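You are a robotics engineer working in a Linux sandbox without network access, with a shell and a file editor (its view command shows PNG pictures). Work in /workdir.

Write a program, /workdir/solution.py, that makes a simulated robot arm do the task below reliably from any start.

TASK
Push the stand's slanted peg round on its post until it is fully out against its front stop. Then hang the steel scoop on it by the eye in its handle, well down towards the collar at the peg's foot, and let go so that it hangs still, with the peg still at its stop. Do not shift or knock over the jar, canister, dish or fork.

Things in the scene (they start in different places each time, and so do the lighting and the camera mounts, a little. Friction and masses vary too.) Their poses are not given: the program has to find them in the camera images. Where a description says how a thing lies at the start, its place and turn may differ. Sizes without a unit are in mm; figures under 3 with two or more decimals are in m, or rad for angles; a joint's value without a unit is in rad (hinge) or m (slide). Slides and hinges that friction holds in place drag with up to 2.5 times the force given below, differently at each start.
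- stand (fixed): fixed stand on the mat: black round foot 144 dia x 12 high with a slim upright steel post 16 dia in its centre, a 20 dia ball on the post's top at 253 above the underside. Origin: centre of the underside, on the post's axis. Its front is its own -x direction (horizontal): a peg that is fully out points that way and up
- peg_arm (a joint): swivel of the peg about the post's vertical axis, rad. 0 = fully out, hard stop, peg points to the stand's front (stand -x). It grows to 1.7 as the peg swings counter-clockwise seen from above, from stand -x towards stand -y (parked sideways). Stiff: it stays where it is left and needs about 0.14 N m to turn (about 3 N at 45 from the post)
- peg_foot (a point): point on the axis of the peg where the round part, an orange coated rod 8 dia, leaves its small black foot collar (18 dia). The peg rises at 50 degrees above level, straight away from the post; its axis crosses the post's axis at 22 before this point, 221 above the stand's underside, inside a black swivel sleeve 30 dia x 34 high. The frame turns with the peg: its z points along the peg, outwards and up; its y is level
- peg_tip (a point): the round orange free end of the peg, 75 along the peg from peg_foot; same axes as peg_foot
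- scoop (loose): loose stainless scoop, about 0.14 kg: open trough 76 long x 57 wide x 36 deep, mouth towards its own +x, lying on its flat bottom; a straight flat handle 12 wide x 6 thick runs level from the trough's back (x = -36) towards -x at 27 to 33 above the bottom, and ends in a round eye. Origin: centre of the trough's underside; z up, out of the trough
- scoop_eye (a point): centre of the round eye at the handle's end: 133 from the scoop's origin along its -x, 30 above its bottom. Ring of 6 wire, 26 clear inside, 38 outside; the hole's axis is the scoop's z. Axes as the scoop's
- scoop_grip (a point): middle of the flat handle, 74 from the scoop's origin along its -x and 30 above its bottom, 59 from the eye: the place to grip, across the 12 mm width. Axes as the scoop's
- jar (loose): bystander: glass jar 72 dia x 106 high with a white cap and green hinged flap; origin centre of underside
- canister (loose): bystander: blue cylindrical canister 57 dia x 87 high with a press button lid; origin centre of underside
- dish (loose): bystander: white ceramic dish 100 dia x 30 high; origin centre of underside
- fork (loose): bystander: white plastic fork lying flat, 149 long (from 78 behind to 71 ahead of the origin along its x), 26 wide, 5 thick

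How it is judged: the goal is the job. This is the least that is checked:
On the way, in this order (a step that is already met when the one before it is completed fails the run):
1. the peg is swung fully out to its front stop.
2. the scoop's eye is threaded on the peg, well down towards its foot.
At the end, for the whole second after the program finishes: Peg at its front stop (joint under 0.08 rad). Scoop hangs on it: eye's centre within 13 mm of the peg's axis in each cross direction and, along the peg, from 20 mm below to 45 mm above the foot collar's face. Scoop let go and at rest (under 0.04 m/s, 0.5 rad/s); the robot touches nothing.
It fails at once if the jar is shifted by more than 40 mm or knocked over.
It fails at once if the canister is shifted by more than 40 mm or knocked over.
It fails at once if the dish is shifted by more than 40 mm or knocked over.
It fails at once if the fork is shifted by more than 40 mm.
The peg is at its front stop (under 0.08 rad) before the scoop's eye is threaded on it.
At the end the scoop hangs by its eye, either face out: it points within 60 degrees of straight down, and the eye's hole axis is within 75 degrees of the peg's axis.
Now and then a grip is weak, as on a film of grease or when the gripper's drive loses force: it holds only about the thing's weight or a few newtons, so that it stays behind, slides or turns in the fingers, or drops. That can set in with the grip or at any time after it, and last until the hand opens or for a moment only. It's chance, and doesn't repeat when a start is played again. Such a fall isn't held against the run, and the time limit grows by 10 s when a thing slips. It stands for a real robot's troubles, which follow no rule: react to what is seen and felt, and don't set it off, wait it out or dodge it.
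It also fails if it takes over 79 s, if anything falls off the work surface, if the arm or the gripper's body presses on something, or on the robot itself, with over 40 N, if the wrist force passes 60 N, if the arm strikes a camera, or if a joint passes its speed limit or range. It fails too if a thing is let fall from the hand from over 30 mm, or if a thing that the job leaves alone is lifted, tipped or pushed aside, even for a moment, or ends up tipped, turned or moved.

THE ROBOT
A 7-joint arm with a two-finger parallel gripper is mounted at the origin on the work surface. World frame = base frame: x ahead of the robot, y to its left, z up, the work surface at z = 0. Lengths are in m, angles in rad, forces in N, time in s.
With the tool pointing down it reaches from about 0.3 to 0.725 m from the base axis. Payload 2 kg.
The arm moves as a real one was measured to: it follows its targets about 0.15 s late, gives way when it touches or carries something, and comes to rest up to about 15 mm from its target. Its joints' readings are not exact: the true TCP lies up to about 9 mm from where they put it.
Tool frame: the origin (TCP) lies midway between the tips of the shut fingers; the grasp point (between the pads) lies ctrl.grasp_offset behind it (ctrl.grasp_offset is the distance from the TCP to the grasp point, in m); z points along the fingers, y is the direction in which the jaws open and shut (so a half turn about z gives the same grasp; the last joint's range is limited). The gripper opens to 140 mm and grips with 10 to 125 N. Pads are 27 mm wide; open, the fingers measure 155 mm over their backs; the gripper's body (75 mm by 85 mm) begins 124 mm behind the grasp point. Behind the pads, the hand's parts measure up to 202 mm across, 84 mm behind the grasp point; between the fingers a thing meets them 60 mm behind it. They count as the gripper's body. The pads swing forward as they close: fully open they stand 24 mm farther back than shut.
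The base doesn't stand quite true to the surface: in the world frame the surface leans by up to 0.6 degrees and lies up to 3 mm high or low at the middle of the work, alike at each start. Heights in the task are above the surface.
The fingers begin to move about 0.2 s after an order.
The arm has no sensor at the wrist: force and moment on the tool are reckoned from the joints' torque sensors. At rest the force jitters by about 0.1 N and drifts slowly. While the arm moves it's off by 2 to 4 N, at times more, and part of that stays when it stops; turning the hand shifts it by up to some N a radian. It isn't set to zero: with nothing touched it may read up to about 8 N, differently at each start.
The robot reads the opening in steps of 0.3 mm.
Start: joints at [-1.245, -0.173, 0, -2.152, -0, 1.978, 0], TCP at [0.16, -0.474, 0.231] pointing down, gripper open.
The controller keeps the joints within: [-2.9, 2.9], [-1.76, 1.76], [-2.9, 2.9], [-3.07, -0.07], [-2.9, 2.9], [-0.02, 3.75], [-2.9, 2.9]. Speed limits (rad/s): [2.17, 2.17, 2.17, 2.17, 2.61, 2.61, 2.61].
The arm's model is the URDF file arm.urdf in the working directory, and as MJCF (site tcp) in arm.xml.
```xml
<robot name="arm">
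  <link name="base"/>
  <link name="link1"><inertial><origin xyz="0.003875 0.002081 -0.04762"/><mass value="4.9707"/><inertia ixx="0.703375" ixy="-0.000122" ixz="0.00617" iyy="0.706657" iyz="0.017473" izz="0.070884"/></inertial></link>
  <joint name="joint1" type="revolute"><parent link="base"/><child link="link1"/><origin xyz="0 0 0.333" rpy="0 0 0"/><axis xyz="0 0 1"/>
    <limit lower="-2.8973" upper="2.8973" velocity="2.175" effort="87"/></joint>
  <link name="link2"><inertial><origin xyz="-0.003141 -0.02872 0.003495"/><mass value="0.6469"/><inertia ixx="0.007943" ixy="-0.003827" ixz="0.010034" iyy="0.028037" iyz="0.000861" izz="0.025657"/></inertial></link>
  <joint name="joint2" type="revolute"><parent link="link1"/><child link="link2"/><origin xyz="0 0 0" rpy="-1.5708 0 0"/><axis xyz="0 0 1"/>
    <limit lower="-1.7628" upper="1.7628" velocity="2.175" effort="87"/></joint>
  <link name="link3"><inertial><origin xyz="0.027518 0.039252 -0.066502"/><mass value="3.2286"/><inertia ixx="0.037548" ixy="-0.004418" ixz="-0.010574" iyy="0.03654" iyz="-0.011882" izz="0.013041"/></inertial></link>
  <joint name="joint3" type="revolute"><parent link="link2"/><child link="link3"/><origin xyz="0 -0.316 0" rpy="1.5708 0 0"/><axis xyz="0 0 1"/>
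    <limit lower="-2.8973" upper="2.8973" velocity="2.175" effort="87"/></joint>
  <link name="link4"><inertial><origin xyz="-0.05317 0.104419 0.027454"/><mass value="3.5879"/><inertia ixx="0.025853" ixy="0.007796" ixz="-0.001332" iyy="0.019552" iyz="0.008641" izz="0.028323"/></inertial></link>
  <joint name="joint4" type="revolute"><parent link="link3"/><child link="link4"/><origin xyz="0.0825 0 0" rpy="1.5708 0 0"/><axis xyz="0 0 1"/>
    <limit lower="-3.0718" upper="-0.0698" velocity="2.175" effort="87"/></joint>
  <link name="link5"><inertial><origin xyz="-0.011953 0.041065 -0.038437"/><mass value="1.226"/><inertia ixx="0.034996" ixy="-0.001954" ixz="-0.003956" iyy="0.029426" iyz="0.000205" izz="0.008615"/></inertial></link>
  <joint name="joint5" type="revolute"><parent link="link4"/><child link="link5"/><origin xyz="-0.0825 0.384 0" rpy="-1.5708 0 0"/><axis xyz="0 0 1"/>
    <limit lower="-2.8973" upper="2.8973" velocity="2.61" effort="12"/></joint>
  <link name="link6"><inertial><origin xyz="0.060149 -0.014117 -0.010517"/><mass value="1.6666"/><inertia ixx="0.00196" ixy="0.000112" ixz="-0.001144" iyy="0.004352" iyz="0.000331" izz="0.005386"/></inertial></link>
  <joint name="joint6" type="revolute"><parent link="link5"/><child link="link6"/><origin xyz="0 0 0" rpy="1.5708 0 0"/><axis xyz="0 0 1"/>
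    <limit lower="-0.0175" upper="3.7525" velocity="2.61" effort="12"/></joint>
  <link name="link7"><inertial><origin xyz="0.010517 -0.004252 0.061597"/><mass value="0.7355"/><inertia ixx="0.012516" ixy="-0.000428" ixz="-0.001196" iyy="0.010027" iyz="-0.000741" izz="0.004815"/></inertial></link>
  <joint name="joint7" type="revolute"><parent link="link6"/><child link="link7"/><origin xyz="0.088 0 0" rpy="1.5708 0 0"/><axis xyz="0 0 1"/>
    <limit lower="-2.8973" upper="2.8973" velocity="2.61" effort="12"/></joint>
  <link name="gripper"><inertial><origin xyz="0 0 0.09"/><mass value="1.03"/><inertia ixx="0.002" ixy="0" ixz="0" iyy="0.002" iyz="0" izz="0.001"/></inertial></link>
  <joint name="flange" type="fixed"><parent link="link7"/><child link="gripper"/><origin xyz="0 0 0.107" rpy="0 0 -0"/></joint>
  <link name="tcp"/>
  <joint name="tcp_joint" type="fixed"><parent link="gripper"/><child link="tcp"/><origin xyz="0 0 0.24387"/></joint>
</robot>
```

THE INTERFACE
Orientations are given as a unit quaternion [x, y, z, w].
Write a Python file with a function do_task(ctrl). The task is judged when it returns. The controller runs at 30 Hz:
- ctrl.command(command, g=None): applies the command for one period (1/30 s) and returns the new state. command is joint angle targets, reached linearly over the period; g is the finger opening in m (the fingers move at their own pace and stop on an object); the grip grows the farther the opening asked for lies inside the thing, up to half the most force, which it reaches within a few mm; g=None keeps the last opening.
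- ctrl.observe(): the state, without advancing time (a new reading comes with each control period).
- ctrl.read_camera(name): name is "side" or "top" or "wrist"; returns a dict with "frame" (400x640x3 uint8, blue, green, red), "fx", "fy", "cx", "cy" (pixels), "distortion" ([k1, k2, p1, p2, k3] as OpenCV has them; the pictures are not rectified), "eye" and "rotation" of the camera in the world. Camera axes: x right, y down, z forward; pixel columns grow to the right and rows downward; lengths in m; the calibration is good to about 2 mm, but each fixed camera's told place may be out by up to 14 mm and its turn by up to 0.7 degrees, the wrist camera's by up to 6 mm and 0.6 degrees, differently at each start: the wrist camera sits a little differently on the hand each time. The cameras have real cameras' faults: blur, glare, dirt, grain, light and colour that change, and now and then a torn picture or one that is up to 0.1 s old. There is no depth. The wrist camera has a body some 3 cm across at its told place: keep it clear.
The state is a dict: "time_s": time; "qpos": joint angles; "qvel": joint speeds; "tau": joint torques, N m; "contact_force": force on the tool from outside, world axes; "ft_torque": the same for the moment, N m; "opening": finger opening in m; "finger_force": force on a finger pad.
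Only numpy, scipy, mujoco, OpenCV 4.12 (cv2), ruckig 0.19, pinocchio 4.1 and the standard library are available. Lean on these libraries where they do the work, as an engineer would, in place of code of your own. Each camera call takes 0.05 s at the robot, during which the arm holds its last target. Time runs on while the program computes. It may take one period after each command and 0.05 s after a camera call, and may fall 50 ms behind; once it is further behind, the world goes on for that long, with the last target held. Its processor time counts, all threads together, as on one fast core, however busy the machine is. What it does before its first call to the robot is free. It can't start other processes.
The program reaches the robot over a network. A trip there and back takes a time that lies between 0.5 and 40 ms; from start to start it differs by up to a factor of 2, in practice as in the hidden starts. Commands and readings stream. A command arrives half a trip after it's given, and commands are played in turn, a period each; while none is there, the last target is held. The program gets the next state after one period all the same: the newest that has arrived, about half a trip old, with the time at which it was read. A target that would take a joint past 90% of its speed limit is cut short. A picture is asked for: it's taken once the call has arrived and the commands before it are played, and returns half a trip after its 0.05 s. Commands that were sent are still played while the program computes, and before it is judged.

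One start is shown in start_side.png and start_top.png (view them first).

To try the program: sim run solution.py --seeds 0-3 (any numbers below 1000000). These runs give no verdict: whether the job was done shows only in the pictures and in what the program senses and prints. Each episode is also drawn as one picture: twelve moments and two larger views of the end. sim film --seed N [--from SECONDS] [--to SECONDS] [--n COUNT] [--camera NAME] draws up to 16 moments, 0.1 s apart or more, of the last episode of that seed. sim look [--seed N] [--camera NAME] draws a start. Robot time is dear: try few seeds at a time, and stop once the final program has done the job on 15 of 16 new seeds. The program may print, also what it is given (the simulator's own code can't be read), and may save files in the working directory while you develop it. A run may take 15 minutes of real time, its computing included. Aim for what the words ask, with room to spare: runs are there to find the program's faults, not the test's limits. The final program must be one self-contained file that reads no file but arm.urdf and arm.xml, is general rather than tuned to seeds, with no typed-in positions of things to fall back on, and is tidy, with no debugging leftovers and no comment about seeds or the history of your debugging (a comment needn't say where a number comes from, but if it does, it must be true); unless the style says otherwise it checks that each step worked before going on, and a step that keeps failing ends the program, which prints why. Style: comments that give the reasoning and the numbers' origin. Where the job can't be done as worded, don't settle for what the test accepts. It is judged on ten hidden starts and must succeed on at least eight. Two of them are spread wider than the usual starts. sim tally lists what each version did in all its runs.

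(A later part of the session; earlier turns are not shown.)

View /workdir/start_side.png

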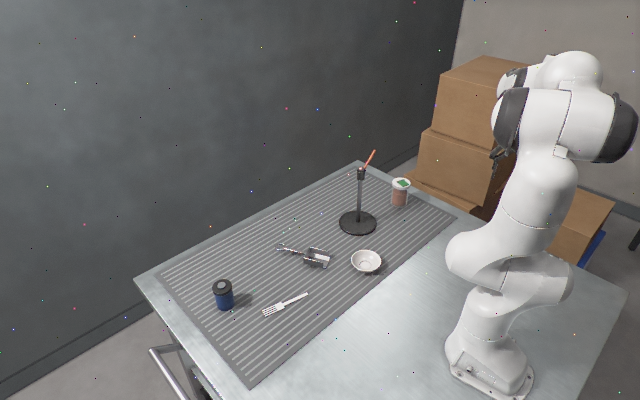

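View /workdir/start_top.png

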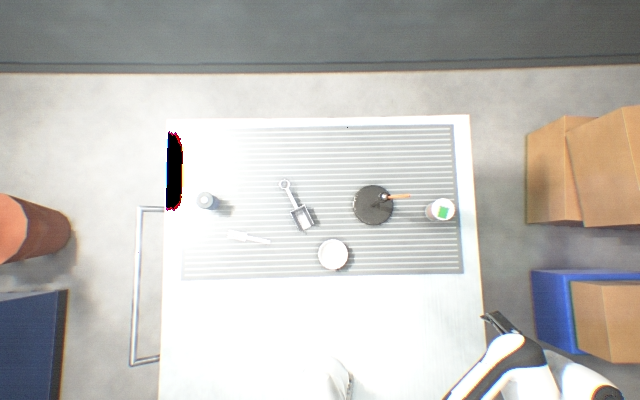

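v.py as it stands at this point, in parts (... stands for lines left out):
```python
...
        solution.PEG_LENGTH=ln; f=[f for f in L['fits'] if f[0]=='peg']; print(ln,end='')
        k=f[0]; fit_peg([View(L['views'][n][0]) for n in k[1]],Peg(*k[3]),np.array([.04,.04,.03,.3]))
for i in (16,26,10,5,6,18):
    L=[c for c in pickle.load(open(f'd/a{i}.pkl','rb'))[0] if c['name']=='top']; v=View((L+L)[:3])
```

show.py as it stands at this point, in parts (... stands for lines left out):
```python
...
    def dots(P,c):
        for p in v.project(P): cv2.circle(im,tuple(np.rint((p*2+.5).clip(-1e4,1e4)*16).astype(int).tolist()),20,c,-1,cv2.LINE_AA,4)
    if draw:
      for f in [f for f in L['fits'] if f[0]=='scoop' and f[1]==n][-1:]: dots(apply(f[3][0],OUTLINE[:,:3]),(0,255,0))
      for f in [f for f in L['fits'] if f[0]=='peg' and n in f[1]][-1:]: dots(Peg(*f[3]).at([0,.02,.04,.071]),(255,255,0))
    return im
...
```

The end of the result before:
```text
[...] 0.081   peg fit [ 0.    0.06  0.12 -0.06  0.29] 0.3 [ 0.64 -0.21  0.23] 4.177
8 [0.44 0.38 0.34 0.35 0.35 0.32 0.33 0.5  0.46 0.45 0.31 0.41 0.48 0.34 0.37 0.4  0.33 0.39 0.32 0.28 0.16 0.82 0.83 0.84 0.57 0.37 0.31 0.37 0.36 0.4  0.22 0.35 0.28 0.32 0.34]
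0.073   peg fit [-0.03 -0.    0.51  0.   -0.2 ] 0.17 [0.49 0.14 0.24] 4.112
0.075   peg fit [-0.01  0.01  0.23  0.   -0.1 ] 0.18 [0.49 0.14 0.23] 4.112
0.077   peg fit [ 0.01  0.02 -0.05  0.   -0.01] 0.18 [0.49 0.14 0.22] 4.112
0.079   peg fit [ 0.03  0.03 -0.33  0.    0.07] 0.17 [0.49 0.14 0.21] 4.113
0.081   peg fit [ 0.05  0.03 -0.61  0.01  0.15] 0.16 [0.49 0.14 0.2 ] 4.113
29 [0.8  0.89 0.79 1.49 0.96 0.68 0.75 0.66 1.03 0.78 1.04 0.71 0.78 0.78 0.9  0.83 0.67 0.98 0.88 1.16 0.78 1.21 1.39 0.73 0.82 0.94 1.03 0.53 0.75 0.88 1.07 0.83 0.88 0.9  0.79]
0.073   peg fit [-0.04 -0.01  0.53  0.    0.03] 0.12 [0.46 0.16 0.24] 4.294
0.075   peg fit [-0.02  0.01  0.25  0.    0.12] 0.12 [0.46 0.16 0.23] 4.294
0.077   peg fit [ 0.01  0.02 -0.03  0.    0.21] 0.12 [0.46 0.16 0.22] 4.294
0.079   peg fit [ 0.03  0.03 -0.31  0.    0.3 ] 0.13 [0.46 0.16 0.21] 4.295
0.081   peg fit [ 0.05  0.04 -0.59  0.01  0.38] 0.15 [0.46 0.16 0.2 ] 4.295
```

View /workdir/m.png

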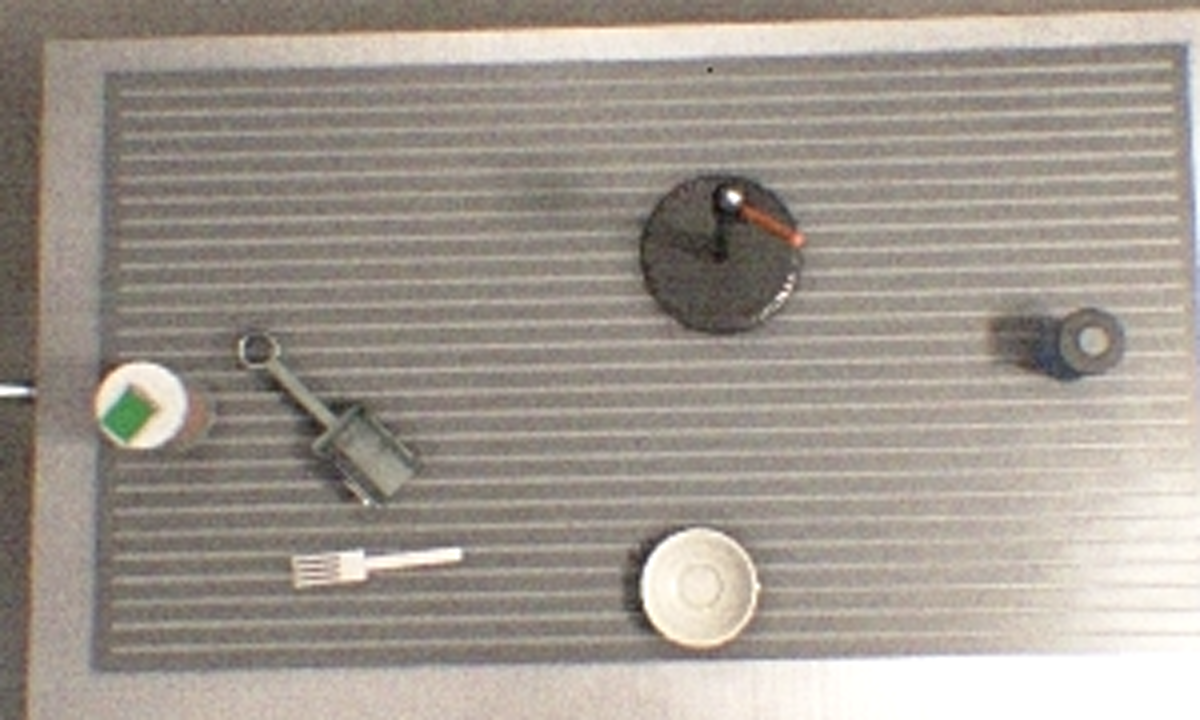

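```bash
cd /workdir; cat > v.py <<'E'
import pickle,solution
from solution import *
np.set_printoptions(precision=2,suppress=True,linewidth=220)
parts=[slice(0,52),slice(52,92),slice(92,None)]
def cands(view,mode,step=.003):
    grey, points = view.level_map(view.grey(), EYE_HEIGHT, WORK_CENTRE, WORK_HALF_SIZE, step)
    field = edge_field(grey, 0.6,floor=mode[1])
    field -= ndimage.uniform_filter(field, round(0.06 / step))
    shape = [fft.next_fast_len(n + round(0.18 / step)) for n in field.shape]
    spectrum = fft.fft2(field.astype("c8"), shape)
    best=np.full(grey.shape,-1.);arg=best*0
    for yaw in np.radians(np.arange(0,360,4)):
        S=[]
        for p in parts:
            O=OUTLINE[p]
            spot = (O[:, 0] + 1j * O[:, 1]) * np.exp(1j * yaw) / step
            normal = (O[:, 3] + 1j * O[:, 4]) * 1j * np.exp(1j * yaw)
            template = np.zeros(shape, "c8")
            np.add.at(template, (np.rint(spot.imag).astype(int), np.rint(spot.real).astype(int)), normal ** 2/len(O))
            S.append(fft.ifft2(spectrum * fft.fft2(template).conj()).real[:len(grey), :grey.shape[1]])
        S=np.array(S)
        s=S.mean(0) if mode[0]==0 else np.cbrt(S.clip(0).prod(0)) if mode[0]==1 else np.tensordot([.5,.2,.3],S,1)
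        k=s>best;best[k]=s[k];arg[k]=yaw
    out=[]
    for k in range(2):
        i=np.unravel_index(best.argmax(),best.shape); out.append((best[i],*points[i][:2])); best[np.linalg.norm(points-points[i],axis=2)<.04]=-9
    return out
for i in (16,26,10,5,6,18,17,4,21,9):
    L=[c for c in pickle.load(open(f'd/a{i}.pkl','rb'))[0] if c['name']=='top']; v=View((L+L)[:3])
    print(i,*[np.array([*o[0],o[0][0]/o[1][0]]) for o in [cands(v,m) for m in ((0,4),(1,4),(2,4),(1,2),(1,10))]])
E
python3 v.py
```

```text
16 [0.37 0.6  0.33 1.04] [0.34 0.41 0.25 1.11] [0.38 0.41 0.25 1.01] [0.35 0.6  0.33 1.  ] [0.3  0.41 0.25 1.24]
26 [ 0.42  0.69 -0.23  1.42] [ 0.38  0.69 -0.23  1.59] [ 0.39  0.69 -0.24  1.11] [ 0.42  0.69 -0.23  1.6 ] [ 0.3   0.69 -0.23  1.59]
10 [ 0.46  0.66 -0.24  1.36] [ 0.45  0.66 -0.24  1.6 ] [ 0.44  0.66 -0.24  1.23] [ 0.49  0.66 -0.24  1.65] [ 0.36  0.66 -0.24  1.53]
5 [0.45 0.7  0.03 1.53] [0.44 0.7  0.03 1.73] [0.45 0.69 0.03 1.22] [0.47 0.7  0.03 1.69] [0.39 0.7  0.03 1.81]
6 [ 0.46  0.7  -0.18  1.51] [ 0.4   0.7  -0.18  1.82] [ 0.44  0.7  -0.18  1.29] [ 0.45  0.7  -0.18  1.93] [ 0.32  0.7  -0.18  1.62]
18 [0.48 0.64 0.17 1.52] [0.45 0.64 0.17 1.92] [0.46 0.64 0.17 1.32] [0.5  0.64 0.17 1.93] [0.36 0.64 0.17 2.  ]
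17 [0.47 0.65 0.   1.21] [0.46 0.65 0.   1.32] [0.44 0.65 0.   1.14] [0.49 0.65 0.   1.35] [0.4  0.65 0.   1.39]
4 [ 0.49  0.66 -0.09  1.33] [ 0.44  0.66 -0.09  1.57] [ 0.47  0.66 -0.09  1.2 ] [ 0.49  0.66 -0.09  1.49] [ 0.35  0.66 -0.09  1.66]
21 [ 0.5   0.69 -0.26  1.75] [ 0.49  0.69 -0.26  2.03] [ 0.47  0.69 -0.26  1.33] [ 0.51  0.69 -0.26  1.96] [ 0.43  0.69 -0.26  2.15]
9 [0.5  0.71 0.24 1.77] [0.48 0.71 0.24 2.05] [0.47 0.71 0.23 1.77] [0.53 0.71 0.24 1.99] [0.4  0.71 0.24 2.05]
```

```bash
cd /workdir; cp solution.py v1.py; python3 - <<'E'
s=open('solution.py').read()
def rep(a,b,cnt=1):
    global s
    assert a in s,a
    s=s.replace(a,b)
def between(a,b,new):
    global s
    i=s.index(a); j=s.index(b,i) if b else len(s); s=s[:i]+new+s[j:]

rep('''EYE_HEIGHT, EYE_TO_GRIP = 0.030, 0.059
''','''EYE_HEIGHT, EYE_HEIGHT_FLIPPED = 0.030, 0.006   # lying on its bottom, and on its rim
EYE_TO_GRIP, EYE_TO_LIP = 0.059, 0.171
''')
rep('''def heading(angle):''','''def turned_about(point, **angles):
    """A rotation about a point."""
    return pose(point, **angles) @ pose(np.negative(point))


def yaw_of(T):
    return np.arctan2(T[1, 0], T[0, 0])


def bearing_of(point):
    return np.arctan2(point[1], point[0])


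def heading(angle):''')
rep('''# The same for the hand''','''FOREARM = [("link4", 0, 0, 0, 0.1), ("link5", 0, 0, -0.3, 0.07), ("link5", 0, 0.02, -0.2, 0.07)]
# The same for the hand''')
rep('TRUNK + WRIST]','TRUNK + FOREARM + WRIST]')
between('def clearance(','# -------------------------------------------------------------------------------------- motion','''def clearance(q, stand, held=None):
    """Room between the arm (with the scoop at `held` in the tool frame) and the stand or its own
    trunk, and the height of the hand's lowest point."""
    T = fk(q)
    arm = ARM_SPHERES.copy()
    arm[:, :3] = DATA.xpos[ARM_BODIES] + np.einsum(
        "nij,nj->ni", DATA.xmat[ARM_BODIES].reshape(-1, 3, 3), arm[:, :3])
    trunk, forearm, wrist = np.split(arm, [len(TRUNK), len(TRUNK + FOREARM)])
    parts = [wrist, np.hstack([apply(T, HAND[:, :3]), HAND[:, 3:]])]
    if held is not None:
        parts.append(np.hstack([apply(T @ held, SCOOP_SPHERES[:, :3]), SCOOP_SPHERES[:, 3:]]))
    hand = np.vstack(parts)
    return min(gap(hand, np.vstack([stand, trunk])), gap(forearm, stand)), (hand[:, 2] - hand[:, 3]).min()


def plan_transit(start, goal, stand, held=None):
    """A joint path that clears the stand by 50 mm and the tallest bystander by 45 mm.

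    It is a Bezier curve, bent from the straight line no more than it has to be. Near its ends it
    need be no clearer than the ends themselves.
    """
    u = np.linspace(0, 1, 25)[:, None]
    wanted = np.array([0.05, TALLEST_BYSTANDER + 0.045])
    short = [np.maximum(wanted - clearance(q, stand, held), 0) for q in (start, goal)]
    needed = wanted - np.maximum(short[0] * (1.5 - 4 * u).clip(0, 1), short[1] * (4 * u - 2.5).clip(0, 1))

    def curve(bend):
        a, b = np.clip(np.linspace(start, goal, 4)[1:3] + bend.reshape(2, 7), PLAN_LOW, PLAN_HIGH)
        return (1 - u) ** 3 * start + 3 * u * (1 - u) * ((1 - u) * a + u * b) + u ** 3 * goal

    def shortfall(bend, rows=slice(2, -1, 2)):
        return (needed[rows] - [clearance(q, stand, held) for q in curve(bend)[rows]]).clip(0).ravel()

    for scatter in np.linspace(0, 0.8, 6):
        bend = scatter * RNG.normal(size=14)
        if shortfall(bend).max() > 0.003:
            bend = least_squares(lambda b: np.r_[100 * shortfall(b), 0.5 * b], bend, max_nfev=8, ftol=0.05).x
        if shortfall(bend, slice(None)).max() < 0.012:
            return curve(bend)
    raise StepFailed("no clear way for the arm")


''')
between('    def lead(','        most = ','''    def holds_handle(self):
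        """Squeezed on the 12 mm handle the opening reads 9 mm; on nothing it reads 0."""
        return self.opening == 0 and self.state["opening"] > 0.003

    def lead(self, q, speed, acceleration, push):
        """How far the target has to be ahead of the joints for the springs to drive this motion,
        and to exert the force `push` at the fingertips."""
        DATA.qpos[:], DATA.qvel[:], DATA.qacc[:] = q, speed, acceleration
        mujoco.mj_inverse(MODEL, DATA)
        J, tip = np.zeros((6, 7)), np.zeros((3, 7))
        mujoco.mj_jacBody(MODEL, DATA, J[:3], J[3:], MODEL.body("gripper").id)
        mujoco.mj_jacSite(MODEL, DATA, tip, None, 0)
        torque = (DATA.qfrc_inverse + self.JOINT_DAMPER * speed + J.T @ (self.FLANGE_DAMPER * (J @ speed))
                  + self.FRICTION * np.tanh(speed / 0.006) - self.STEADY_TORQUE + tip.T @ push)
        return np.linalg.solve(np.diag(self.JOINT_SPRING) + J.T * self.FLANGE_SPRING @ J, torque)

    def step(self, q, speed=np.zeros(7), acceleration=0.0, learn=False, push=(0, 0, 0)):
        """One control period of the plan. The only feedback is the slow trim, so the arm stays
        compliant (under 1 N per mm); it is not learnt while the hand may be touching something."""
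        self.q = q
        self.recent.append(q)
        target = q + self.lead(q, speed, acceleration, push) + self.trim
''')
rep('''    def run(self, path, speed=0.5, stop=None, learn=True):
        """Play a joint path with a minimum-jerk profile, at no more than `speed` (m/s) on average.
        Returns True if `stop()` ended it early."""''','''    def run(self, path, speed=0.5, learn=True):
        """Play a joint path with a minimum-jerk profile, at no more than `speed` (m/s) on average."""''')
between('        for sample_point in zip','# -------------------------------------------------------------------------------------- vision','''        for point in zip(points[1:], speeds[1:], accelerations[1:]):
            self.step(*point, learn)

    def through(self, targets, speed, learn=True):
        """Move the tool through a row of nearby poses."""
        path = follow(targets, self.q)
        if path is None:
            raise StepFailed("a move is out of the arm's reach")
        self.run(path, speed, learn)

    def line(self, goal, speed=0.2, learn=True):
        self.through(straight(fk(self.q), goal), speed, learn)

    def transit(self, goal, stand, held=None):
        self.run(plan_transit(self.q, goal, stand, held))

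    def look(self, camera="wrist"):
        self.rest()
        return View([self.ctrl.read_camera(camera) for _ in range(3)])


''')
rep('''def gap(a, b):''','''def straight(start, goal):
    """Six poses along the straight way to the goal."""
    turn = Rotation.from_matrix(goal[:3, :3] @ start[:3, :3].T).as_rotvec()
    u = np.linspace(0, 1, 7)[1:, None]
    targets = start + u[:, None] * (goal - start)
    targets[:, :3, :3] = Rotation.from_rotvec(u * turn).as_matrix() @ start[:3, :3]
    return targets


def gap(a, b):''')
between('def scoop_outline','WORK_CENTRE, WORK','''def scoop_outline():
    """Points on the edges of the scoop's ring, handle and trough, as rows of position and tangent."""
    def line(a, b, n):
        a, b = np.array(a) / 1000, np.array(b) / 1000
        return np.c_[np.linspace(a, b, n), np.tile((b - a) / np.linalg.norm(b - a), (n, 1))]

    def circle(radius, n, skip):
        a = np.linspace(skip, 2 * np.pi - skip, n)
        return np.c_[radius * np.cos(a), radius * np.sin(a), 0 * a, -np.sin(a), np.cos(a), 0 * a]

    ring = [circle(0.019, 28, 0.45), circle(0.013, 24, 0.13)]
    handle = [line((22, y, 1), (92, y, 1), 20) for y in (-6, 6)]
    trough = [line((97, y, 5), (169, y, 5), 16) for y in (-28.5, 28.5)]
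    trough += [line((95, -26, 5), (95, 26, 5), 12), line((171, -14, -29), (171, 14, -29), 8)]
    return [np.vstack(part) for part in (ring, handle, trough)]


RING, HANDLE, TROUGH = scoop_outline()
WHOLE_SCOOP = [RING, HANDLE, TROUGH]
EYE_END = [np.vstack([RING, HANDLE[HANDLE[:, 0] < 0.042]])]     # what the fingers leave in sight
''')
between('def find_scoop(','def peg_pixels','''def find_scoop(view, count=1, flipped=False, centre=WORK_CENTRE, half_size=WORK_HALF_SIZE, step=0.003):
    """The poses, best first, at which the outline of a scoop that lies level matches the picture."""
    outline = np.vstack(WHOLE_SCOOP)
    grey, points = view.level_map(view.grey(), EYE_HEIGHT_FLIPPED if flipped else EYE_HEIGHT,
                                  centre, half_size, step)
    field = edge_field(grey, 0.6, floor=3.0)
    # The mat's stripes lend every place the same direction; taking off the local mean cancels it.
    field -= ndimage.uniform_filter(field, round(0.06 / step))
    shape = [fft.next_fast_len(n + round(0.18 / step)) for n in field.shape]
    spectrum = fft.fft2(field.astype("c8"), shape)
    best, best_yaw = np.full(grey.shape, -np.inf, "f4"), np.zeros(grey.shape)
    for yaw in np.radians(np.arange(0, 360, 3)):
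        spot = (outline[:, 0] + 1j * outline[:, 1]) * np.exp(1j * yaw) / step
        normal = (outline[:, 3] + 1j * outline[:, 4]) * 1j * np.exp(1j * yaw)
        template = np.zeros(shape, "c8")
        np.add.at(template, (np.rint(spot.imag).astype(int), np.rint(spot.real).astype(int)), normal ** 2)
        score = fft.ifft2(spectrum * fft.fft2(template).conj()).real[:len(grey), :grey.shape[1]]
        best_yaw[score > best] = yaw
        best = np.maximum(best, score)
    poses = []
    for _ in range(count):
        peak = np.unravel_index(best.argmax(), best.shape)
        poses.append(pose(points[peak], best_yaw[peak], roll=np.pi * flipped))
        best[np.linalg.norm(points - points[peak], axis=2) < 0.04] = -np.inf
    return poses


def fit_scoop(view, guesses, spread, parts=WHOLE_SCOOP):
    """Refine the best of some guesses of the scoop's pose by the cross-entropy method.

    `spread` is how far that guess may be out along and round the scoop's axes, turning about the
    grip point. Returns the pose and a score from 0 to 1, which is high only if every part matches.
    """
    outline, spread = np.vstack(parts), np.array(spread)
    coarse, fine = view.edge_fields

    def match(field, poses):
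        turns, places = poses[:, :3, :3].transpose(0, 2, 1), poses[:, None, :3, 3]
        a, b = (view.project(p @ turns + places)
                for p in (outline[:, :3], outline[:, :3] + 0.001 * outline[:, 3:]))
        normal = (b - a) @ [1j, -1]
        return (sample(field, a) * (normal.conj() / np.abs(normal)) ** 2).real

    def vary(draws):
        moves = np.tile(np.eye(4), (len(draws), 1, 1))
        moves[:, :3, :3] = Rotation.from_rotvec(draws[:, 3:] * spread[3:]).as_matrix()
        moves[:, :3, 3] = draws[:, :3] * spread[:3]
        return guess @ pose((EYE_TO_GRIP, 0, 0)) @ moves @ pose((-EYE_TO_GRIP, 0, 0))

    guess = guesses[match(coarse, np.array(guesses)).mean(axis=1).argmax()]
    mean, cov = np.zeros(6), np.eye(6)
    for field, count in [(coarse, 500)] * 3 + [(fine, 150)] * 5:
        draws = RNG.multivariate_normal(mean, cov, count)
        merit = match(field, vary(draws)).mean(axis=1) - 0.005 * (draws ** 2).sum(axis=1)
        elite = draws[np.argsort(merit)[-15:]]
        mean, cov = elite[-8:].mean(axis=0), 0.8 * np.cov(elite.T) + 0.2 * cov
    result = vary(mean[None])
    by_part = np.split(match(fine, result)[0], np.cumsum([len(p) for p in parts])[:-1])
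    return result[0], np.prod([max(p.mean(), 0) for p in by_part]) ** (1 / len(parts))


def likely_places(top, side):
    """Where the scoop may lie, best first. It is only 50 pixels long in the top picture, where the
    fork can outscore it, so the side camera has a vote. Their places may disagree by 30 mm."""
    rated = []
    for place in find_scoop(top, count=4):
        place, score = fit_scoop(top, [place], (0.002, 0.002, 0, 0, 0, 0.02))
        near = [shifted(place, (x, y, 0)) for x, y in itertools.product(np.arange(-0.039, 0.04, 0.003), repeat=2)]
        rated.append((score + fit_scoop(side, near, (0.002, 0.002, 0, 0, 0, 0.02))[1], place))
    return [place for _, place in sorted(rated, key=lambda r: -r[0])]


''')
rep('''    def orange(self):''','''    @cached_property
    def edge_fields(self):
        """Edge directions at a coarse and at a fine scale."""
        grey = self.grey()
        return [edge_field(grey, blur, floor=10.0) for blur in (1.6, 0.9)]

    def orange(self):''')
rep('from collections import deque\n','from collections import deque\nfrom functools import cached_property\n')
rep('def edge_field(grey, blur, floor=4.0):','def edge_field(grey, blur, floor):')
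rep('''sign of the contrast, which on shiny steel changes with the light."""''','''sign of the contrast, which on shiny steel changes with the light. Edges with less than `floor`
    times the picture's median power count for little."""''')
rep('''    print("   peg fit", fit.x.round(2), round(error, 2), make(fit.x).pivot.round(4), round(make(fit.x).azimuth, 3))
''','')
between('# ------------------------------------------------------------------------------------- the peg',None,'''# ------------------------------------------------------------------------------------- the peg

# The fingertips push at this distance from the post, between the collar (21 mm) and the tip (62 mm),
# and reach this far below the peg's axis there.
PUSH_RADIUS, PUSH_DEPTH = 0.046, 0.02
PUSH_RATE = 0.7     # rad/s
PUSH_FORCE = 15.0   # twice the peg's greatest drag, 2.5 x 0.14 N m at that radius


def push_pose(peg, azimuth, offset=(0, 0, 0)):
    """The shut fingers upright at a compass angle from the post, the camera leading clockwise.

    The hand turns with the peg until the last joint nears its end. For a far stand it leans towards
    the robot, which keeps the wrist within reach.
    """
    bearing = bearing_of(peg.pivot)
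    spot = peg.pivot + PUSH_RADIUS * (heading(azimuth) + np.tan(PEG_SLOPE) * UP)
    last_joint = min(wrap(bearing - azimuth - np.pi / 2 - 1.0) + 1.0, 2.5)
    lean = np.interp(np.linalg.norm(peg.pivot[:2]), [0.55, 0.72, 0.8], [0, 0.33, 0.6])
    return (pose(spot, bearing, -lean) @ pose(yaw=-last_joint, roll=np.pi)
            @ pose(np.add(offset, (0, 0, PUSH_DEPTH))))


def peg_view_pose(peg):
    """The camera, which is 72 mm ahead of the fingers, over the peg; the fingertips 45 mm above its tip."""
    return push_pose(peg, peg.azimuth, (0.06, 0.01, -0.085))


def measure_peg(robot, peg, slack):
    return fit_peg([robot.look()], peg, np.array([slack, slack, 0.002, 0.3]), slack)


def push_round(robot, peg, start):
    """Push clockwise from the angle `start` until the fingers stall; returns the angle they reach.

    The plan stays just ahead of the fingers, and what they lag by becomes a force along the tangent.
    A plan that ran on round the arc would pull the soft arm in towards the post.
    """
    sweep = np.linspace(0, wrap(start - peg.azimuth) + PEG_TRAVEL + 0.2, 20)
    path = follow([push_pose(peg, start - a) for a in sweep[1:]], robot.q)
    if path is None:
        raise StepFailed("the peg's arc is out of reach")
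    arc = CubicSpline(sweep, path)
    unloaded = robot.force()
    wanted = done = 0.0
    stall = deque(maxlen=10)    # (angle, force felt) while the push is at full strength
    for _ in range(round(8 / DT)):
        tangent = heading(start - done - np.pi / 2)
        wanted = min(wanted + PUSH_RATE * DT, done + 0.7)
        ahead = min(wanted, done + 0.2, sweep[-1])
        push = min(2.1 * (wanted - ahead), 1.0) * PUSH_FORCE
        robot.step(arc(ahead), PUSH_RATE * arc(ahead, 1), push=push * tangent)
        finger = apply(robot.tool(), np.array([0, 0, -PUSH_DEPTH])) - peg.pivot
        done += wrap(start - done - bearing_of(finger))
        if push == PUSH_FORCE:
            stall.append((done, (unloaded - robot.force()) @ tangent))
        stalled = len(stall) == stall.maxlen and done - stall[0][0] < 0.025
        if stalled or done > sweep[-1] - 0.1:
            break
    robot.run(arc(np.linspace(ahead, max(done - 0.3, 0), 5)), 0.1, learn=False)
    # The force reading can be 4 N out while moving, and drifts as the hand turns.
    if not stalled or np.mean(stall, axis=0)[1] < 0.5 * PUSH_FORCE:
        robot.line(shifted(fk(robot.q), 0.07 * UP))
        raise StepFailed("the peg's stop was not felt")
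    return start - done


def swing_peg(robot, peg):
    """Push the peg to its stop, and return it as it is then seen."""
    robot.opening = 0.0
    view_pose = peg_view_pose(peg)
    bearing = bearing_of(peg.pivot)
    q = ik(view_pose, np.array([bearing, 0, 0, -1.6, 0, 1.7, wrap(bearing - yaw_of(view_pose))]), 5)
    if q is None:
        raise StepFailed("the stand is out of reach")
    robot.transit(q, peg.spheres())
    peg = measure_peg(robot, peg, 0.04)

    # 0.85 rad is 35 mm beside the peg: half a pad's width, the rod, and 17 mm for errors.
    start = peg.azimuth + 0.85
    robot.line(push_pose(peg, start, (0.015, 0, -0.03)))
    robot.line(push_pose(peg, start), 0.1)
    robot.rest()
    reached = push_round(robot, peg, start)

    # What stalled the fingers must be the peg: it has to lie 0.3 rad (half a pad) ahead of them.
    expected = Peg(peg.pivot, reached - 0.3)
    robot.line(peg_view_pose(expected))
    seen = measure_peg(robot, expected, 0.025)
    if abs(wrap(seen.azimuth - expected.azimuth)) > 0.35:
        raise StepFailed("the fingers stalled on something other than the peg")
    robot.say(f"peg swung {wrap(peg.azimuth - seen.azimuth):.2f} rad to its stop")
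    return seen


# ------------------------------------------------------------------------ picking up the scoop

GRIP_DEPTH = 0.015      # the handle lies this far behind the fingertips
HOVER = 0.13            # height over the grip for looking, and for leaving above the bystanders
SEEN = 0.35             # least score that counts as seeing the scoop; good fits reach 0.5 to 0.8


def is_flipped(scoop):
    return scoop[2, 2] < 0


def grip_choices(flipped):
    """Poses of the tool in the scoop's frame, best first.

    The hand leans over the eye: every degree of lean is one that it need not tip up at the stand,
    where the arm is cramped. A small twist, which the closing pads take out, is the last resort for
    reach. An upturned scoop's handle is so low that the fingertips must come upright onto the table.
    """
    leans, depth = ([10, 0], 0.009) if flipped else ([25, 18, 10, 0], GRIP_DEPTH)
    choices = sorted(itertools.product(leans, [0, 5, -5]), key=lambda c: 3 * abs(c[1]) - c[0])
    return [pose((EYE_TO_GRIP, 0, 0), roll=np.pi * flipped) @ pose(yaw=twist, pitch=-lean, roll=np.pi)
            @ pose((0, 0, depth)) for lean, twist in np.radians(choices)]


def plan_pick(scoop, stand, now):
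    """The grip, and the joints at the hover above it; None if the scoop is out of reach.

    The eye usually points away from the robot, so the last joint is near an end of its range
    and the elbow has to swing out to one side or the other.
    """
    bearing = bearing_of(scoop[:3, 3])
    for grip in grip_choices(is_flipped(scoop)):
        T, plans = scoop @ grip, []
        last = wrap(bearing - yaw_of(T))
        ends = [-2.7, 2.7] if abs(last) > 2.7 else [last]
        for q7, swing in itertools.product(ends, (-0.5, 0.5)):
            # Solved 10 mm farther out, so that there is reach left for the close look's correction.
            q = ik(shifted(T, 0.01 * heading(bearing)),
                   np.array([bearing - 0.7 * swing, 0.7, swing, -1.6, 0, 1.9, q7]), 5)
            path = None if q is None else follow([shifted(T, h * HOVER * UP) for h in (0, 0.5, 1)], q)
            if path is not None and min(clearance(q, stand)[0] for q in path[1:]) > 0.01:
                plans.append((np.abs(path[:, 2]).max() + 0.1 * np.abs(path[-1] - now).max(), path[-1]))
        if plans:
            return grip, min(plans, key=lambda p: p[0])[1]
    return None


def approach_scoop(robot, places, stand, disturbed):
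    """Hover over one likely place after another until the wrist camera shows the scoop ready to grip.

    Returns its pose, the grip and the joints. A `disturbed` scoop may lie upturned or aslant.
    """
    places = deque(places)
    robot.opening = 0.07    # wide enough to see the trough between the fingers
    for _ in range(4):
        plan = None
        while places and plan is None:
            place = places.popleft()
            plan = plan_pick(place, stand, robot.q)
        if plan is None or robot.short_of_time():
            break
        grip, q = plan
        robot.transit(q, stand)
        view = robot.look()
        middle = apply(place, np.array([0.06, 0, 0]))[:2]
        spread = (0.003, 0.002, 0.005, 0.04 * disturbed, 0.05 * disturbed, 0.02)
        fits = [fit_scoop(view, find_scoop(view, 2, flipped, middle, (0.15, 0.15), 0.002), spread)
                for flipped in {False, disturbed}]
        scoop, score = max(fits, key=lambda f: f[1])
        if score < SEEN:
            continue
        way = straight(fk(robot.q), scoop @ grip)
        path = follow(way, robot.q)
        as_planned = np.trace(place[:3, :3].T @ scoop[:3, :3]) > 1 + 2 * np.cos(0.25)
        if as_planned and path is not None and min(clearance(q, stand)[0] for q in path) > 0.003:
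            return scoop, grip, q
        places.appendleft(scoop)
    raise StepFailed("the wrist camera finds no scoop within reach")


def measure_held(robot, view, held):
    """The scoop's pose in the tool frame, or None if it is not seen there. Between the pads it can
    only have slid along the handle and turned about the jaws' axis."""
    if not robot.holds_handle():
        return None
    tool = robot.tool()
    slides = np.array([held @ pose((x, 0, 0)) for x in np.arange(-0.01, 0.031, 0.002)])
    guesses = np.vstack([tool @ turned_about((0, 0, -GRIP_DEPTH), pitch=-turn) @ slides
                         for turn in np.radians(np.arange(-10, 61, 2))])
    near = fit_scoop(view, [tool @ held], (0.003, 0.004, 0.002, 0, 0.04, 0.02), EYE_END)
    wide = fit_scoop(view, guesses, (0.002, 0.004, 0.002, 0, 0.04, 0.02), EYE_END)
    seen, score = wide if wide[1] > near[1] + 0.05 else near
    return np.linalg.inv(tool) @ seen if score > SEEN else None


def fit_for_hanging(held):
    """The peg passes the fingers only while the eye stands 40 mm or more off the hand's axis."""
    return held is not None and held[0, 3] < -0.04


def pick_scoop(robot, scoop, grip):
    """Grip the handle and lift; returns the scoop's pose in the tool frame."""
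    robot.opening = 0.04
    robot.line(shifted(scoop @ grip, 0.04 * UP))
    robot.line(scoop @ grip, 0.08, learn=not is_flipped(scoop))
    robot.settle(0.02 if is_flipped(scoop) else 0.002)
    held = np.linalg.inv(robot.tool()) @ scoop
    robot.opening = 0.0
    robot.wait(0.7)
    # A sound grip reads about 62 N, half the gripper's most.
    if not robot.holds_handle() or robot.state["finger_force"] < 30:
        robot.opening = 0.04
        robot.wait(0.5)
    robot.line(shifted(scoop @ grip, HOVER * UP))
    held = measure_held(robot, robot.look(), held)
    if not fit_for_hanging(held):
        raise StepFailed("the grip did not hold")
    robot.say("scoop lifted")
    return held


def put_back(robot, scoop, grip, hover, stand):
    """Lay a scoop that has slipped in the fingers down where it was found, to be gripped anew."""
    as_gripped = np.linalg.inv(grip)
    drooping = turned_about((0, 0, -GRIP_DEPTH), pitch=-0.7) @ as_gripped
    held = measure_held(robot, robot.look(), as_gripped)
    if np.abs(robot.q - hover).max() > 0.5:
        robot.transit(hover, stand, drooping if held is None else held)
        held = measure_held(robot, robot.look(), as_gripped)
    if not robot.holds_handle():
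        return
    held = drooping if held is None else held

    # The trough's lip lands first; then the hand swings down round it until the scoop lies flat.
    flat = scoop @ grip
    droop = max(np.arcsin(-(flat @ held)[2, 0]), 0)
    pinch = apply(np.linalg.inv(held), np.array([0, 0, -GRIP_DEPTH]))[0]
    lying = pose(scoop[:3, 3], yaw_of(scoop))
    lip = (EYE_TO_LIP, 0, -EYE_HEIGHT_FLIPPED if is_flipped(scoop) else -EYE_HEIGHT)
    arc = [shifted(flat, apply(lying @ turned_about(lip, pitch=a), np.array([pinch, 0, 0]))
                   - apply(lying, np.array([EYE_TO_GRIP, 0, 0]))) for a in np.linspace(droop, 0, 6)]
    robot.line(shifted(arc[0], 0.025 * UP), 0.1)
    robot.through(arc, 0.07, learn=False)
    robot.opening = 0.04
    robot.wait(0.6)
    robot.line(shifted(flat, HOVER * UP))


# --------------------------------------------------------------------------- hanging the scoop

# Places of the eye's centre along the peg, from the collar's face.
BEFORE_TIP = PEG_LENGTH + 0.025
THREADED = 0.028    # the ring's top, which leans towards the post, is still clear of the ball
SEATED = 0.016
SIDE_STEP = 0.05    # baseline between the two views that give the peg's distance


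def plan_hang(peg, held, now):
    """The joints for the first look at the peg, with the scoop in its attitude for threading.

    The scoop goes on in that one attitude. Pitched 65 degrees its hole is 25 degrees off the peg,
    which leaves 7.5 mm of play, and it has little left to swing when let go. Where the arm is too
    cramped for that, the scoop is pitched less or comes a little from the side.
    """
    to_tool = np.linalg.inv(held)
    flipped = held[2, 2] > 0
    steepest = 75 if flipped else 65    # upturned, its weight lies outside the eye and it hangs steeper
    bearing, stand = bearing_of(peg.pivot), peg.spheres()
    # The wrist's three ways to tip the hand up, each to the left and to the right.
    starts = [np.array([bearing + s * q1, -0.6, s * q3, -2.6, s * q5, 2.8, s * q7]) for s in (1, -1)
              for q1, q3, q5, q7 in ((-0.5, 0.5, 0.6, 2.5), (0, 0, 1.6, 1.5), (0, 0, 2.5, 0.5))]
    choices = sorted(((steepest - pitch) / 8 + abs(turn) / 10, np.radians(pitch), np.radians(turn))
                     for pitch in range(steepest, 49, -5) for turn in (0, 10, -10, 20, -20, 30, -30))
    spots = [*peg.at([SEATED, 0.06, BEFORE_TIP]), peg.at(BEFORE_TIP + 0.015) + SIDE_STEP * peg.side]
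    least, best = np.inf, None
    for penalty, pitch, turn in choices:
        if penalty + 1.5 > least:
            break
        targets = [pose(spot, peg.azimuth + turn, pitch, np.pi * flipped) @ to_tool for spot in spots]
        for start in starts:
            q = ik(targets[0], start, 5)
            path = None if q is None else follow(targets[1:], q)
            if path is None or min(clearance(q, stand)[0] for q in path) < 0.01:
                continue
            room = np.minimum(path - PLAN_LOW, PLAN_HIGH - path).min()
            cost = (penalty + 0.3 * np.abs(path[-1] - now).max() + np.abs(np.diff(path, axis=0)).max()
                    + 15 * max(0.12 - room, 0))
            if cost < least:
                least, best = cost, path[-1]
    if best is None:
        raise StepFailed("the arm cannot bring the scoop to the peg")
    return best


def move_eye(robot, held, spot, speed):
    """Shift the hand, without turning it, so that the eye's centre comes to `spot`."""
    tool = fk(robot.q)
    robot.line(shifted(tool, spot - (tool @ held)[:3, 3]), speed)


def off_axis(peg, scoop):
    return np.linalg.norm(np.cross(scoop[:3, 3] - peg.pivot, peg.axis))


def line_up(robot, guess, held):
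    """From beside the peg, bring the eye onto its axis before the tip; returns both as now seen.

    The peg is measured afresh, because the joints' errors differ with the arm's posture (by over
    10 mm at the tool between the posture for pushing and this one).
    """
    views = []
    for _ in range(5):
        views = views[:1] + [robot.look()]
        held = measure_held(robot, views[-1], held)
        if not fit_for_hanging(held):
            raise StepFailed("the scoop slipped on the way")
        peg = fit_peg(views, guess, np.array([0.008, 0.008, 0.008, 0.015]), 0.03)
        if len(views) > 1 and off_axis(peg, robot.tool() @ held) < 0.003:
            return peg, held
        move_eye(robot, held, peg.at(BEFORE_TIP), 0.1)
        robot.settle(0.002)
    raise StepFailed("the eye does not come into line with the peg")


def hang_scoop(robot, peg, held):
    """Thread the eye, lower it onto the peg and let go; returns the peg as seen from this posture."""
    robot.transit(plan_hang(peg, held, robot.q), peg.spheres(), held)
    beside = fk(robot.q)
    for _ in range(2):
        peg, held = line_up(robot, peg, held)
        before = fk(robot.q)
        move_eye(robot, held, peg.at(THREADED), 0.05)
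        seen = measure_held(robot, robot.look(), held)
        if not robot.holds_handle():
            break   # it slipped out, maybe onto the peg; the last look tells
        # A ring that is round the peg has its centre within 9 mm of the axis, one beside it 23 mm away.
        if seen is not None and off_axis(peg, robot.tool() @ seen) < 0.012:
            robot.say("eye threaded")
            # Lowered by nearly all its play, the ring has nothing to fall.
            move_eye(robot, seen, peg.at(SEATED) - 0.006 * peg.above, 0.03)
            robot.rest()
            break
        robot.line(before, 0.06)
        robot.line(beside, 0.1)
    else:
        raise StepFailed("the eye keeps missing the peg")
    robot.opening = 0.04
    robot.wait(1.0)
    # Back along the peg, the way the hand came, which is known to be in reach.
    robot.line(shifted(fk(robot.q), 0.07 * peg.axis), 0.1)
    return peg


def check_hanging(robot, peg):
    """Wait until the scoop is seen to hang still near the collar; returns the peg as then seen."""
    guesses = [pose(peg.at(along) - drop * peg.above, peg.azimuth + twist, pitch)
               for along in np.arange(0, 0.07, 0.004) for drop in (0.002, 0.005, 0.008)
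               for twist in np.arange(-0.6, 0.7, 0.3) for pitch in (1.35, 1.55, 1.75)]
    last = None
    for _ in range(10):
        view = robot.look()
        scoop, score = fit_scoop(view, guesses, (0.002, 0.002, 0.002, 0.1, 0.04, 0.06), [RING, HANDLE])
        # Whatever swings the scoop moves the far end of its handle in the picture.
        mark = view.project(apply(scoop, np.array([0.09, 0, 0])))[0]
        hangs = score > 0.7 * SEEN and off_axis(peg, scoop) < 0.013
        if hangs and last is not None and abs(mark - last) < 1.5:
            along = (scoop[:3, 3] - peg.at(0)) @ peg.axis
            if along > 0.04:
                raise GaveUp(f"the scoop hangs, but {1000 * along:.0f} mm up from the collar")
            robot.say(f"scoop hangs still, its eye {1000 * along:.0f} mm from the collar")
            return fit_peg([view], peg, np.array([0.0005, 0.0005, 0.0005, 0.1]))
        last = mark if hangs else None
    raise StepFailed("the scoop is not seen hanging still on the peg")


# ------------------------------------------------------------------------------------- the job

def with_retries(robot, step, *arguments):
    for _ in range(3):
        try:
            return step(robot, *arguments)
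        except StepFailed as failure:
            robot.say(f"{failure}")
    raise GaveUp(f"{step.__name__} failed three times")


def survey(robot):
    """The peg and the scoop's likely places, roughly. The arm must be out of the top camera's way."""
    top = robot.look("top")
    return find_stand(top), likely_places(top, robot.look("side"))


def fetch_and_hang(robot, peg, places):
    """Pick and hang until the scoop stays on the peg; returns how far that turned the peg, and the peg."""
    stand, disturbed = peg.spheres(), False
    for _ in range(5):
        if robot.short_of_time():
            raise GaveUp("no time is left for another try")
        scoop = lifted = None
        try:
            if not places:
                robot.transit(robot.home, stand)
                places = survey(robot)[1]
            scoop, grip, hover = approach_scoop(robot, places, stand, disturbed)
            disturbed = True
            lifted = pick_scoop(robot, scoop, grip)
            before = hang_scoop(robot, peg, lifted)
            after = check_hanging(robot, before)
            return after.azimuth - before.azimuth, after
        except StepFailed as failure:
            robot.say(f"{failure}")
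        # A scoop that never left its place, or is laid back there, needs no new survey.
        places = [] if scoop is None or lifted is not None else [scoop]
        if robot.holds_handle():
            put_back(robot, scoop, grip, hover, stand)
            places = [scoop]
    raise GaveUp("five tries did not get the scoop onto the peg")


def do_task(ctrl):
    robot = Robot(ctrl)
    try:
        rough, places = with_retries(robot, survey)
        peg = with_retries(robot, swing_peg, rough)
        # The top camera's error is much the same all over the mat, so the stand tells it.
        correction = (peg.pivot - rough.pivot) * [1, 1, 0]
        turned, peg = fetch_and_hang(robot, peg, [shifted(place, correction) for place in places])
        if turned > 0.04:   # half of what is allowed
            robot.say(f"the peg was knocked {turned:.2f} rad off its stop")
            with_retries(robot, swing_peg, peg)
        robot.wait(2.0)     # any sway too small for the camera dies away
        robot.say("done")
    except (StepFailed, GaveUp) as failure:
        robot.say(f"gave up: {failure}")
''')
rep('''def pose(xyz''','''class GaveUp(Exception):
    """There is no sense in trying again."""


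def pose(xyz''')
rep('''    def holds_handle(self):''','''    def say(self, text):
        print(f"{self.state['time_s']:5.1f} s: {text}")

    def short_of_time(self):
        """A pick and hang takes 20 s or more; the limit is 79 s, or 89 s after a slip."""
        return self.state["time_s"] > 66

    def holds_handle(self):''')
open('solution.py','w').write(s)
h=open('hook.txt').read()
h=h.replace("def fit_scoop(view,guess,*a,**k):\n    r=_fs(view,guess,*a,**k); _LOG['fits'].append(('scoop',view.n,guess,r,a,k)); return r",
"def fit_scoop(view,guess,*a,**k):\n    r=_fs(view,guess,*a,**k); _LOG['fits'].append(('scoop',view.n,guess[0],r,a[:1],k)); _N.append('s%d:%.2f'%(view.n,r[1])); return r")
h=h.replace("(r.pivot,r.azimuth),a,k)); return r","(r.pivot,r.azimuth),a,k)); _N.append('P%d:%s %.3f'%(views[-1].n,((r.pivot-guess.pivot)*1000).round().astype(int),r.azimuth-guess.azimuth)); return r")
h=h.replace("_vi=View","_N=[]\n_vi=View").replace("print('ID',i)","print(*_N); print('ID',i)")
open('hook.txt','w').write(h)
h=open('show.py').read().replace("OUTLINE[:,:3]","np.vstack(WHOLE_SCOOP)[:,:3]").replace("for f in [f for f in L['fits'] if f[0]=='scoop' and f[1]==n][-1:]","for f in sorted([f for f in L['fits'] if f[0]=='scoop' and f[1]==n],key=lambda f:f[3][1])[-1:]")
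open('show.py','w').write(h)
E
cat > t_top.py <<'E'
import pickle,time,numpy as np,solution
from solution import *
np.set_printoptions(precision=2,suppress=True,linewidth=200)
sc=[];_f=fit_scoop
def f(*a): r=_f(*a); sc.append(r[1]); return r
solution.fit_scoop=f
for i in range(1,33):
    A=pickle.load(open(f'd/a{i}.pkl','rb'))[0]; V=[View(([c for c in A if c['name']==n]*3)[:3]) for n in('top','side')]
    t=time.process_time(); sc.clear(); p=find_stand(V[0]); s=likely_places(*V)[0]; t1=time.process_time()-t
    b=bearing_of(p.pivot); k=np.reshape(sc,(-1,2)); k=k[np.argsort(-k.sum(1))]
    print(i,s[:2,3],k[0],k[1],'t%.2f'%t1,end=' ')
    for dz in (-.5,0,.5):
      try:
        P=Peg(p.pivot,b+np.pi+dz); q0=ik(peg_view_pose(P),np.array([b,0,0,-1.6,0,1.7,1.5]),5)
        g,q=plan_pick(s,P.spheres(),q0); plan_transit(q0,q,P.spheres()); t1=time.process_time()
        q2=plan_hang(P,np.linalg.inv(g),q); t2=time.process_time(); S=fk(q2)@np.linalg.inv(g)
        path=plan_transit(q,q2,P.spheres(),np.linalg.inv(g)); print('| %d %d %d t %.1f %.1f L%.1f'%(np.degrees(np.arcsin(g[0,2]))+.5,np.degrees(np.arcsin(-S[2,0]))+.5,np.degrees(wrap(yaw_of(S)-P.azimuth)).round(),t2-t1,time.process_time()-t2,np.abs(np.diff(path,axis=0)).max()*24),end=' ')
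      except StepFailed as e: print('FAIL',e,end='')
    print()
E
OMP_NUM_THREADS=1 python3 t_top.py
```

```text
1 [0.71 0.09] [0.56 0.37] [0.4  0.46] t1.31 | 18 65 0 t 0.0 0.1 L2.5 | 18 65 0 t 0.0 0.1 L2.6 | 18 65 0 t 0.0 0.1 L4.3 
2 [0.46 0.25] [0.49 0.51] [0.52 0.32] t1.22 | 25 65 0 t 0.0 0.1 L4.7 | 25 65 0 t 0.0 0.1 L1.9 | 25 65 0 t 0.0 0.1 L1.4 
3 [ 0.66 -0.01] [0.63 0.  ] [0.43 0.  ] t1.25 | 25 55 0 t 0.2 0.1 L1.9 | 25 50 0 t 0.3 0.2 L2.4 | 25 60 0 t 0.1 0.1 L4.5 
4 [0.43 0.26] [0.45 0.37] [0.48 0.18] t1.26 | 25 65 0 t 0.0 0.1 L5.2 | 25 65 0 t 0.0 0.1 L1.9 | 25 65 0 t 0.0 0.1 L1.4 
5 [0.4  0.27] [0.35 0.46] [0.52 0.  ] t1.28 | 25 65 0 t 0.0 0.0 L4.4 FAIL no clear way for the arm| 25 65 0 t 0.0 0.6 L7.0 
6 [ 0.7  -0.18] [0.48 0.18] [0.38 0.26] t1.20 | 18 65 -10 t 0.1 0.1 L4.4 | 18 65 0 t 0.0 0.0 L2.6 | 18 65 0 t 0.0 0.0 L1.7 
7 [0.72 0.13] [0.52 0.53] [0.  0.3] t1.25 | 18 65 -20 t 0.3 0.1 L2.3 | 18 65 0 t 0.1 0.1 L3.2 | 18 65 10 t 0.3 0.1 L5.2 
8 [ 0.66 -0.3 ] [0.59 0.28] [0.3  0.33] t1.33 | 18 65 -20 t 0.5 0.1 L4.4 | 18 65 0 t 0.2 0.1 L4.6 | 18 65 10 t 0.2 0.0 L1.9 
9 [0.71 0.23] [0.53 0.35] [0.23 0.5 ] t1.27 FAIL no clear way for the arm| 10 60 0 t 0.1 0.1 L2.4 | 10 65 10 t 0.2 0.1 L1.9 
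10 [0.39 0.27] [0.42 0.52] [0.51 0.08] t1.32 | 25 65 -10 t 0.1 0.2 L4.8 | 25 55 0 t 0.3 0.2 L1.4 | 25 65 0 t 0.0 0.2 L1.6 
11 [ 0.65 -0.26] [0.53 0.34] [0.37 0.21] t1.25 | 18 65 0 t 0.0 0.1 L1.6 | 18 60 0 t 0.1 0.0 L1.6 | 18 65 0 t 0.0 0.1 L4.3 
12 [0.61 0.19] [0.62 0.53] [0.34 0.45] t1.19 | 25 65 0 t 0.0 0.1 L1.7 | 25 60 0 t 0.1 0.1 L2.2 | 25 65 0 t 0.0 0.2 L4.6 
13 [0.7  0.03] [0.6  0.41] [0.25 0.51] t1.23 | 25 65 0 t 0.0 0.1 L2.4 | 25 65 0 t 0.0 0.2 L2.9 | 25 65 0 t 0.0 0.1 L5.2 
14 [0.64 0.29] [0.53 0.67] [0.49 0.43] t1.22 | 18 65 -20 t 0.4 0.1 L5.0 | 18 65 0 t 0.0 0.1 L2.4 | 18 60 0 t 0.1 0.3 L3.0 
15 [ 0.66 -0.16] [0.66 0.53] [0.33 0.42] t1.20 | 25 60 0 t 0.1 0.0 L1.9 | 25 55 0 t 0.2 0.0 L2.0 | 25 65 0 t 0.0 0.1 L5.4 
16 [0.41 0.25] [0.43 0.54] [0.34 0.49] t1.23 | 25 65 0 t 0.0 0.0 L4.1 | 25 65 0 t 0.0 0.3 L1.6 | 25 65 0 t 0.0 0.4 L2.3 
17 [0.4  0.27] [0.55 0.55] [0.48 0.32] t1.21 | 25 65 -10 t 0.2 0.1 L4.1 | 25 55 0 t 0.2 0.1 L1.7 | 25 65 0 t 0.0 0.1 L2.7 
18 [0.64 0.17] [0.47 0.28] [0.   0.12] t1.22 | 25 65 0 t 0.0 0.1 L1.8 | 25 65 0 t 0.0 0.1 L2.4 | 25 65 0 t 0.0 0.6 L5.5 
19 [0.63 0.12] [0.67 0.44] [0.34 0.49] t1.16 | 25 65 0 t 0.0 0.2 L2.2 | 25 60 0 t 0.1 0.2 L2.2 | 25 65 0 t 0.0 0.2 L4.8 
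20 [0.61 0.16] [0.62 0.35] [0.36 0.48] t1.22 | 25 65 0 t 0.0 0.1 L5.1 | 25 65 0 t 0.0 0.3 L2.8 | 25 65 0 t 0.0 0.2 L2.3 
21 [0.45 0.31] [0.48 0.29] [0.53 0.17] t1.21 | 25 65 0 t 0.0 0.1 L4.6 | 25 65 0 t 0.0 0.4 L2.3 | 25 65 0 t 0.0 0.2 L1.8 
22 [0.43 0.23] [0.39 0.53] [0.5  0.33] t1.23 | 25 65 0 t 0.0 0.0 L4.2 | 25 65 0 t 0.0 0.2 L1.3 | 25 65 0 t 0.0 0.1 L1.6 
23 [ 0.64 -0.18] [0.53 0.56] [0.54 0.16] t1.20 | 25 65 0 t 0.0 0.1 L4.6 | 25 65 0 t 0.0 0.1 L2.2 | 25 65 0 t 0.0 0.1 L1.6 
24 [0.64 0.16] [0.72 0.31] [0.47 0.41] t1.18 | 25 60 0 t 0.1 0.1 L1.9 | 25 55 0 t 0.2 0.1 L2.2 | 25 65 0 t 0.0 0.1 L4.4 
25 [ 0.57 -0.26] [0.51 0.48] [0.4  0.45] t1.21 | 25 65 -10 t 0.1 0.1 L4.5 | 25 55 0 t 0.2 0.1 L1.6 | 25 65 0 t 0.0 0.1 L1.3 
26 [0.4  0.26] [0.53 0.59] [0.4 0.3] t1.23 | 25 65 0 t 0.0 0.1 L4.9 | 25 65 0 t 0.0 0.1 L1.9 | 25 65 0 t 0.0 0.1 L1.8 
27 [0.69 0.19] [0.62 0.61] [0.39 0.44] t1.21 | 18 65 0 t 0.0 0.1 L2.0 | 18 65 0 t 0.0 0.1 L3.0 | 18 65 0 t 0.0 0.1 L4.0 
28 [ 0.65 -0.19] [0.67 0.37] [0.49 0.36] t1.24 | 25 65 0 t 0.0 0.1 L4.4 | 25 65 0 t 0.0 0.1 L1.7 | 25 65 0 t 0.0 0.1 L1.4 
29 [ 0.67 -0.17] [0.59 0.5 ] [0.52 0.34] t1.23 | 25 65 -20 t 0.5 0.1 L5.0 | 25 50 0 t 0.5 0.1 L2.4 | 25 65 10 t 0.1 0.0 L1.9 
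30 [ 0.63 -0.23] [0.65 0.4 ] [0.32 0.43] t1.26 | 25 55 0 t 0.2 0.0 L1.8 | 25 50 0 t 0.3 0.0 L2.0 | 25 65 10 t 0.1 0.1 L4.3 
31 [0.64 0.09] [0.59 0.52] [0.27 0.37] t1.25 | 25 65 0 t 0.0 0.1 L2.2 | 25 65 0 t 0.0 0.1 L2.4 | 25 65 0 t 0.0 0.3 L5.1 
32 [0.67 0.21] [0.68 0.39] [0.33 0.52] t1.26 | 18 65 0 t 0.0 0.1 L1.7 | 18 65 0 t 0.0 0.1 L2.6 | 18 65 0 t 0.0 0.1 L4.7
```

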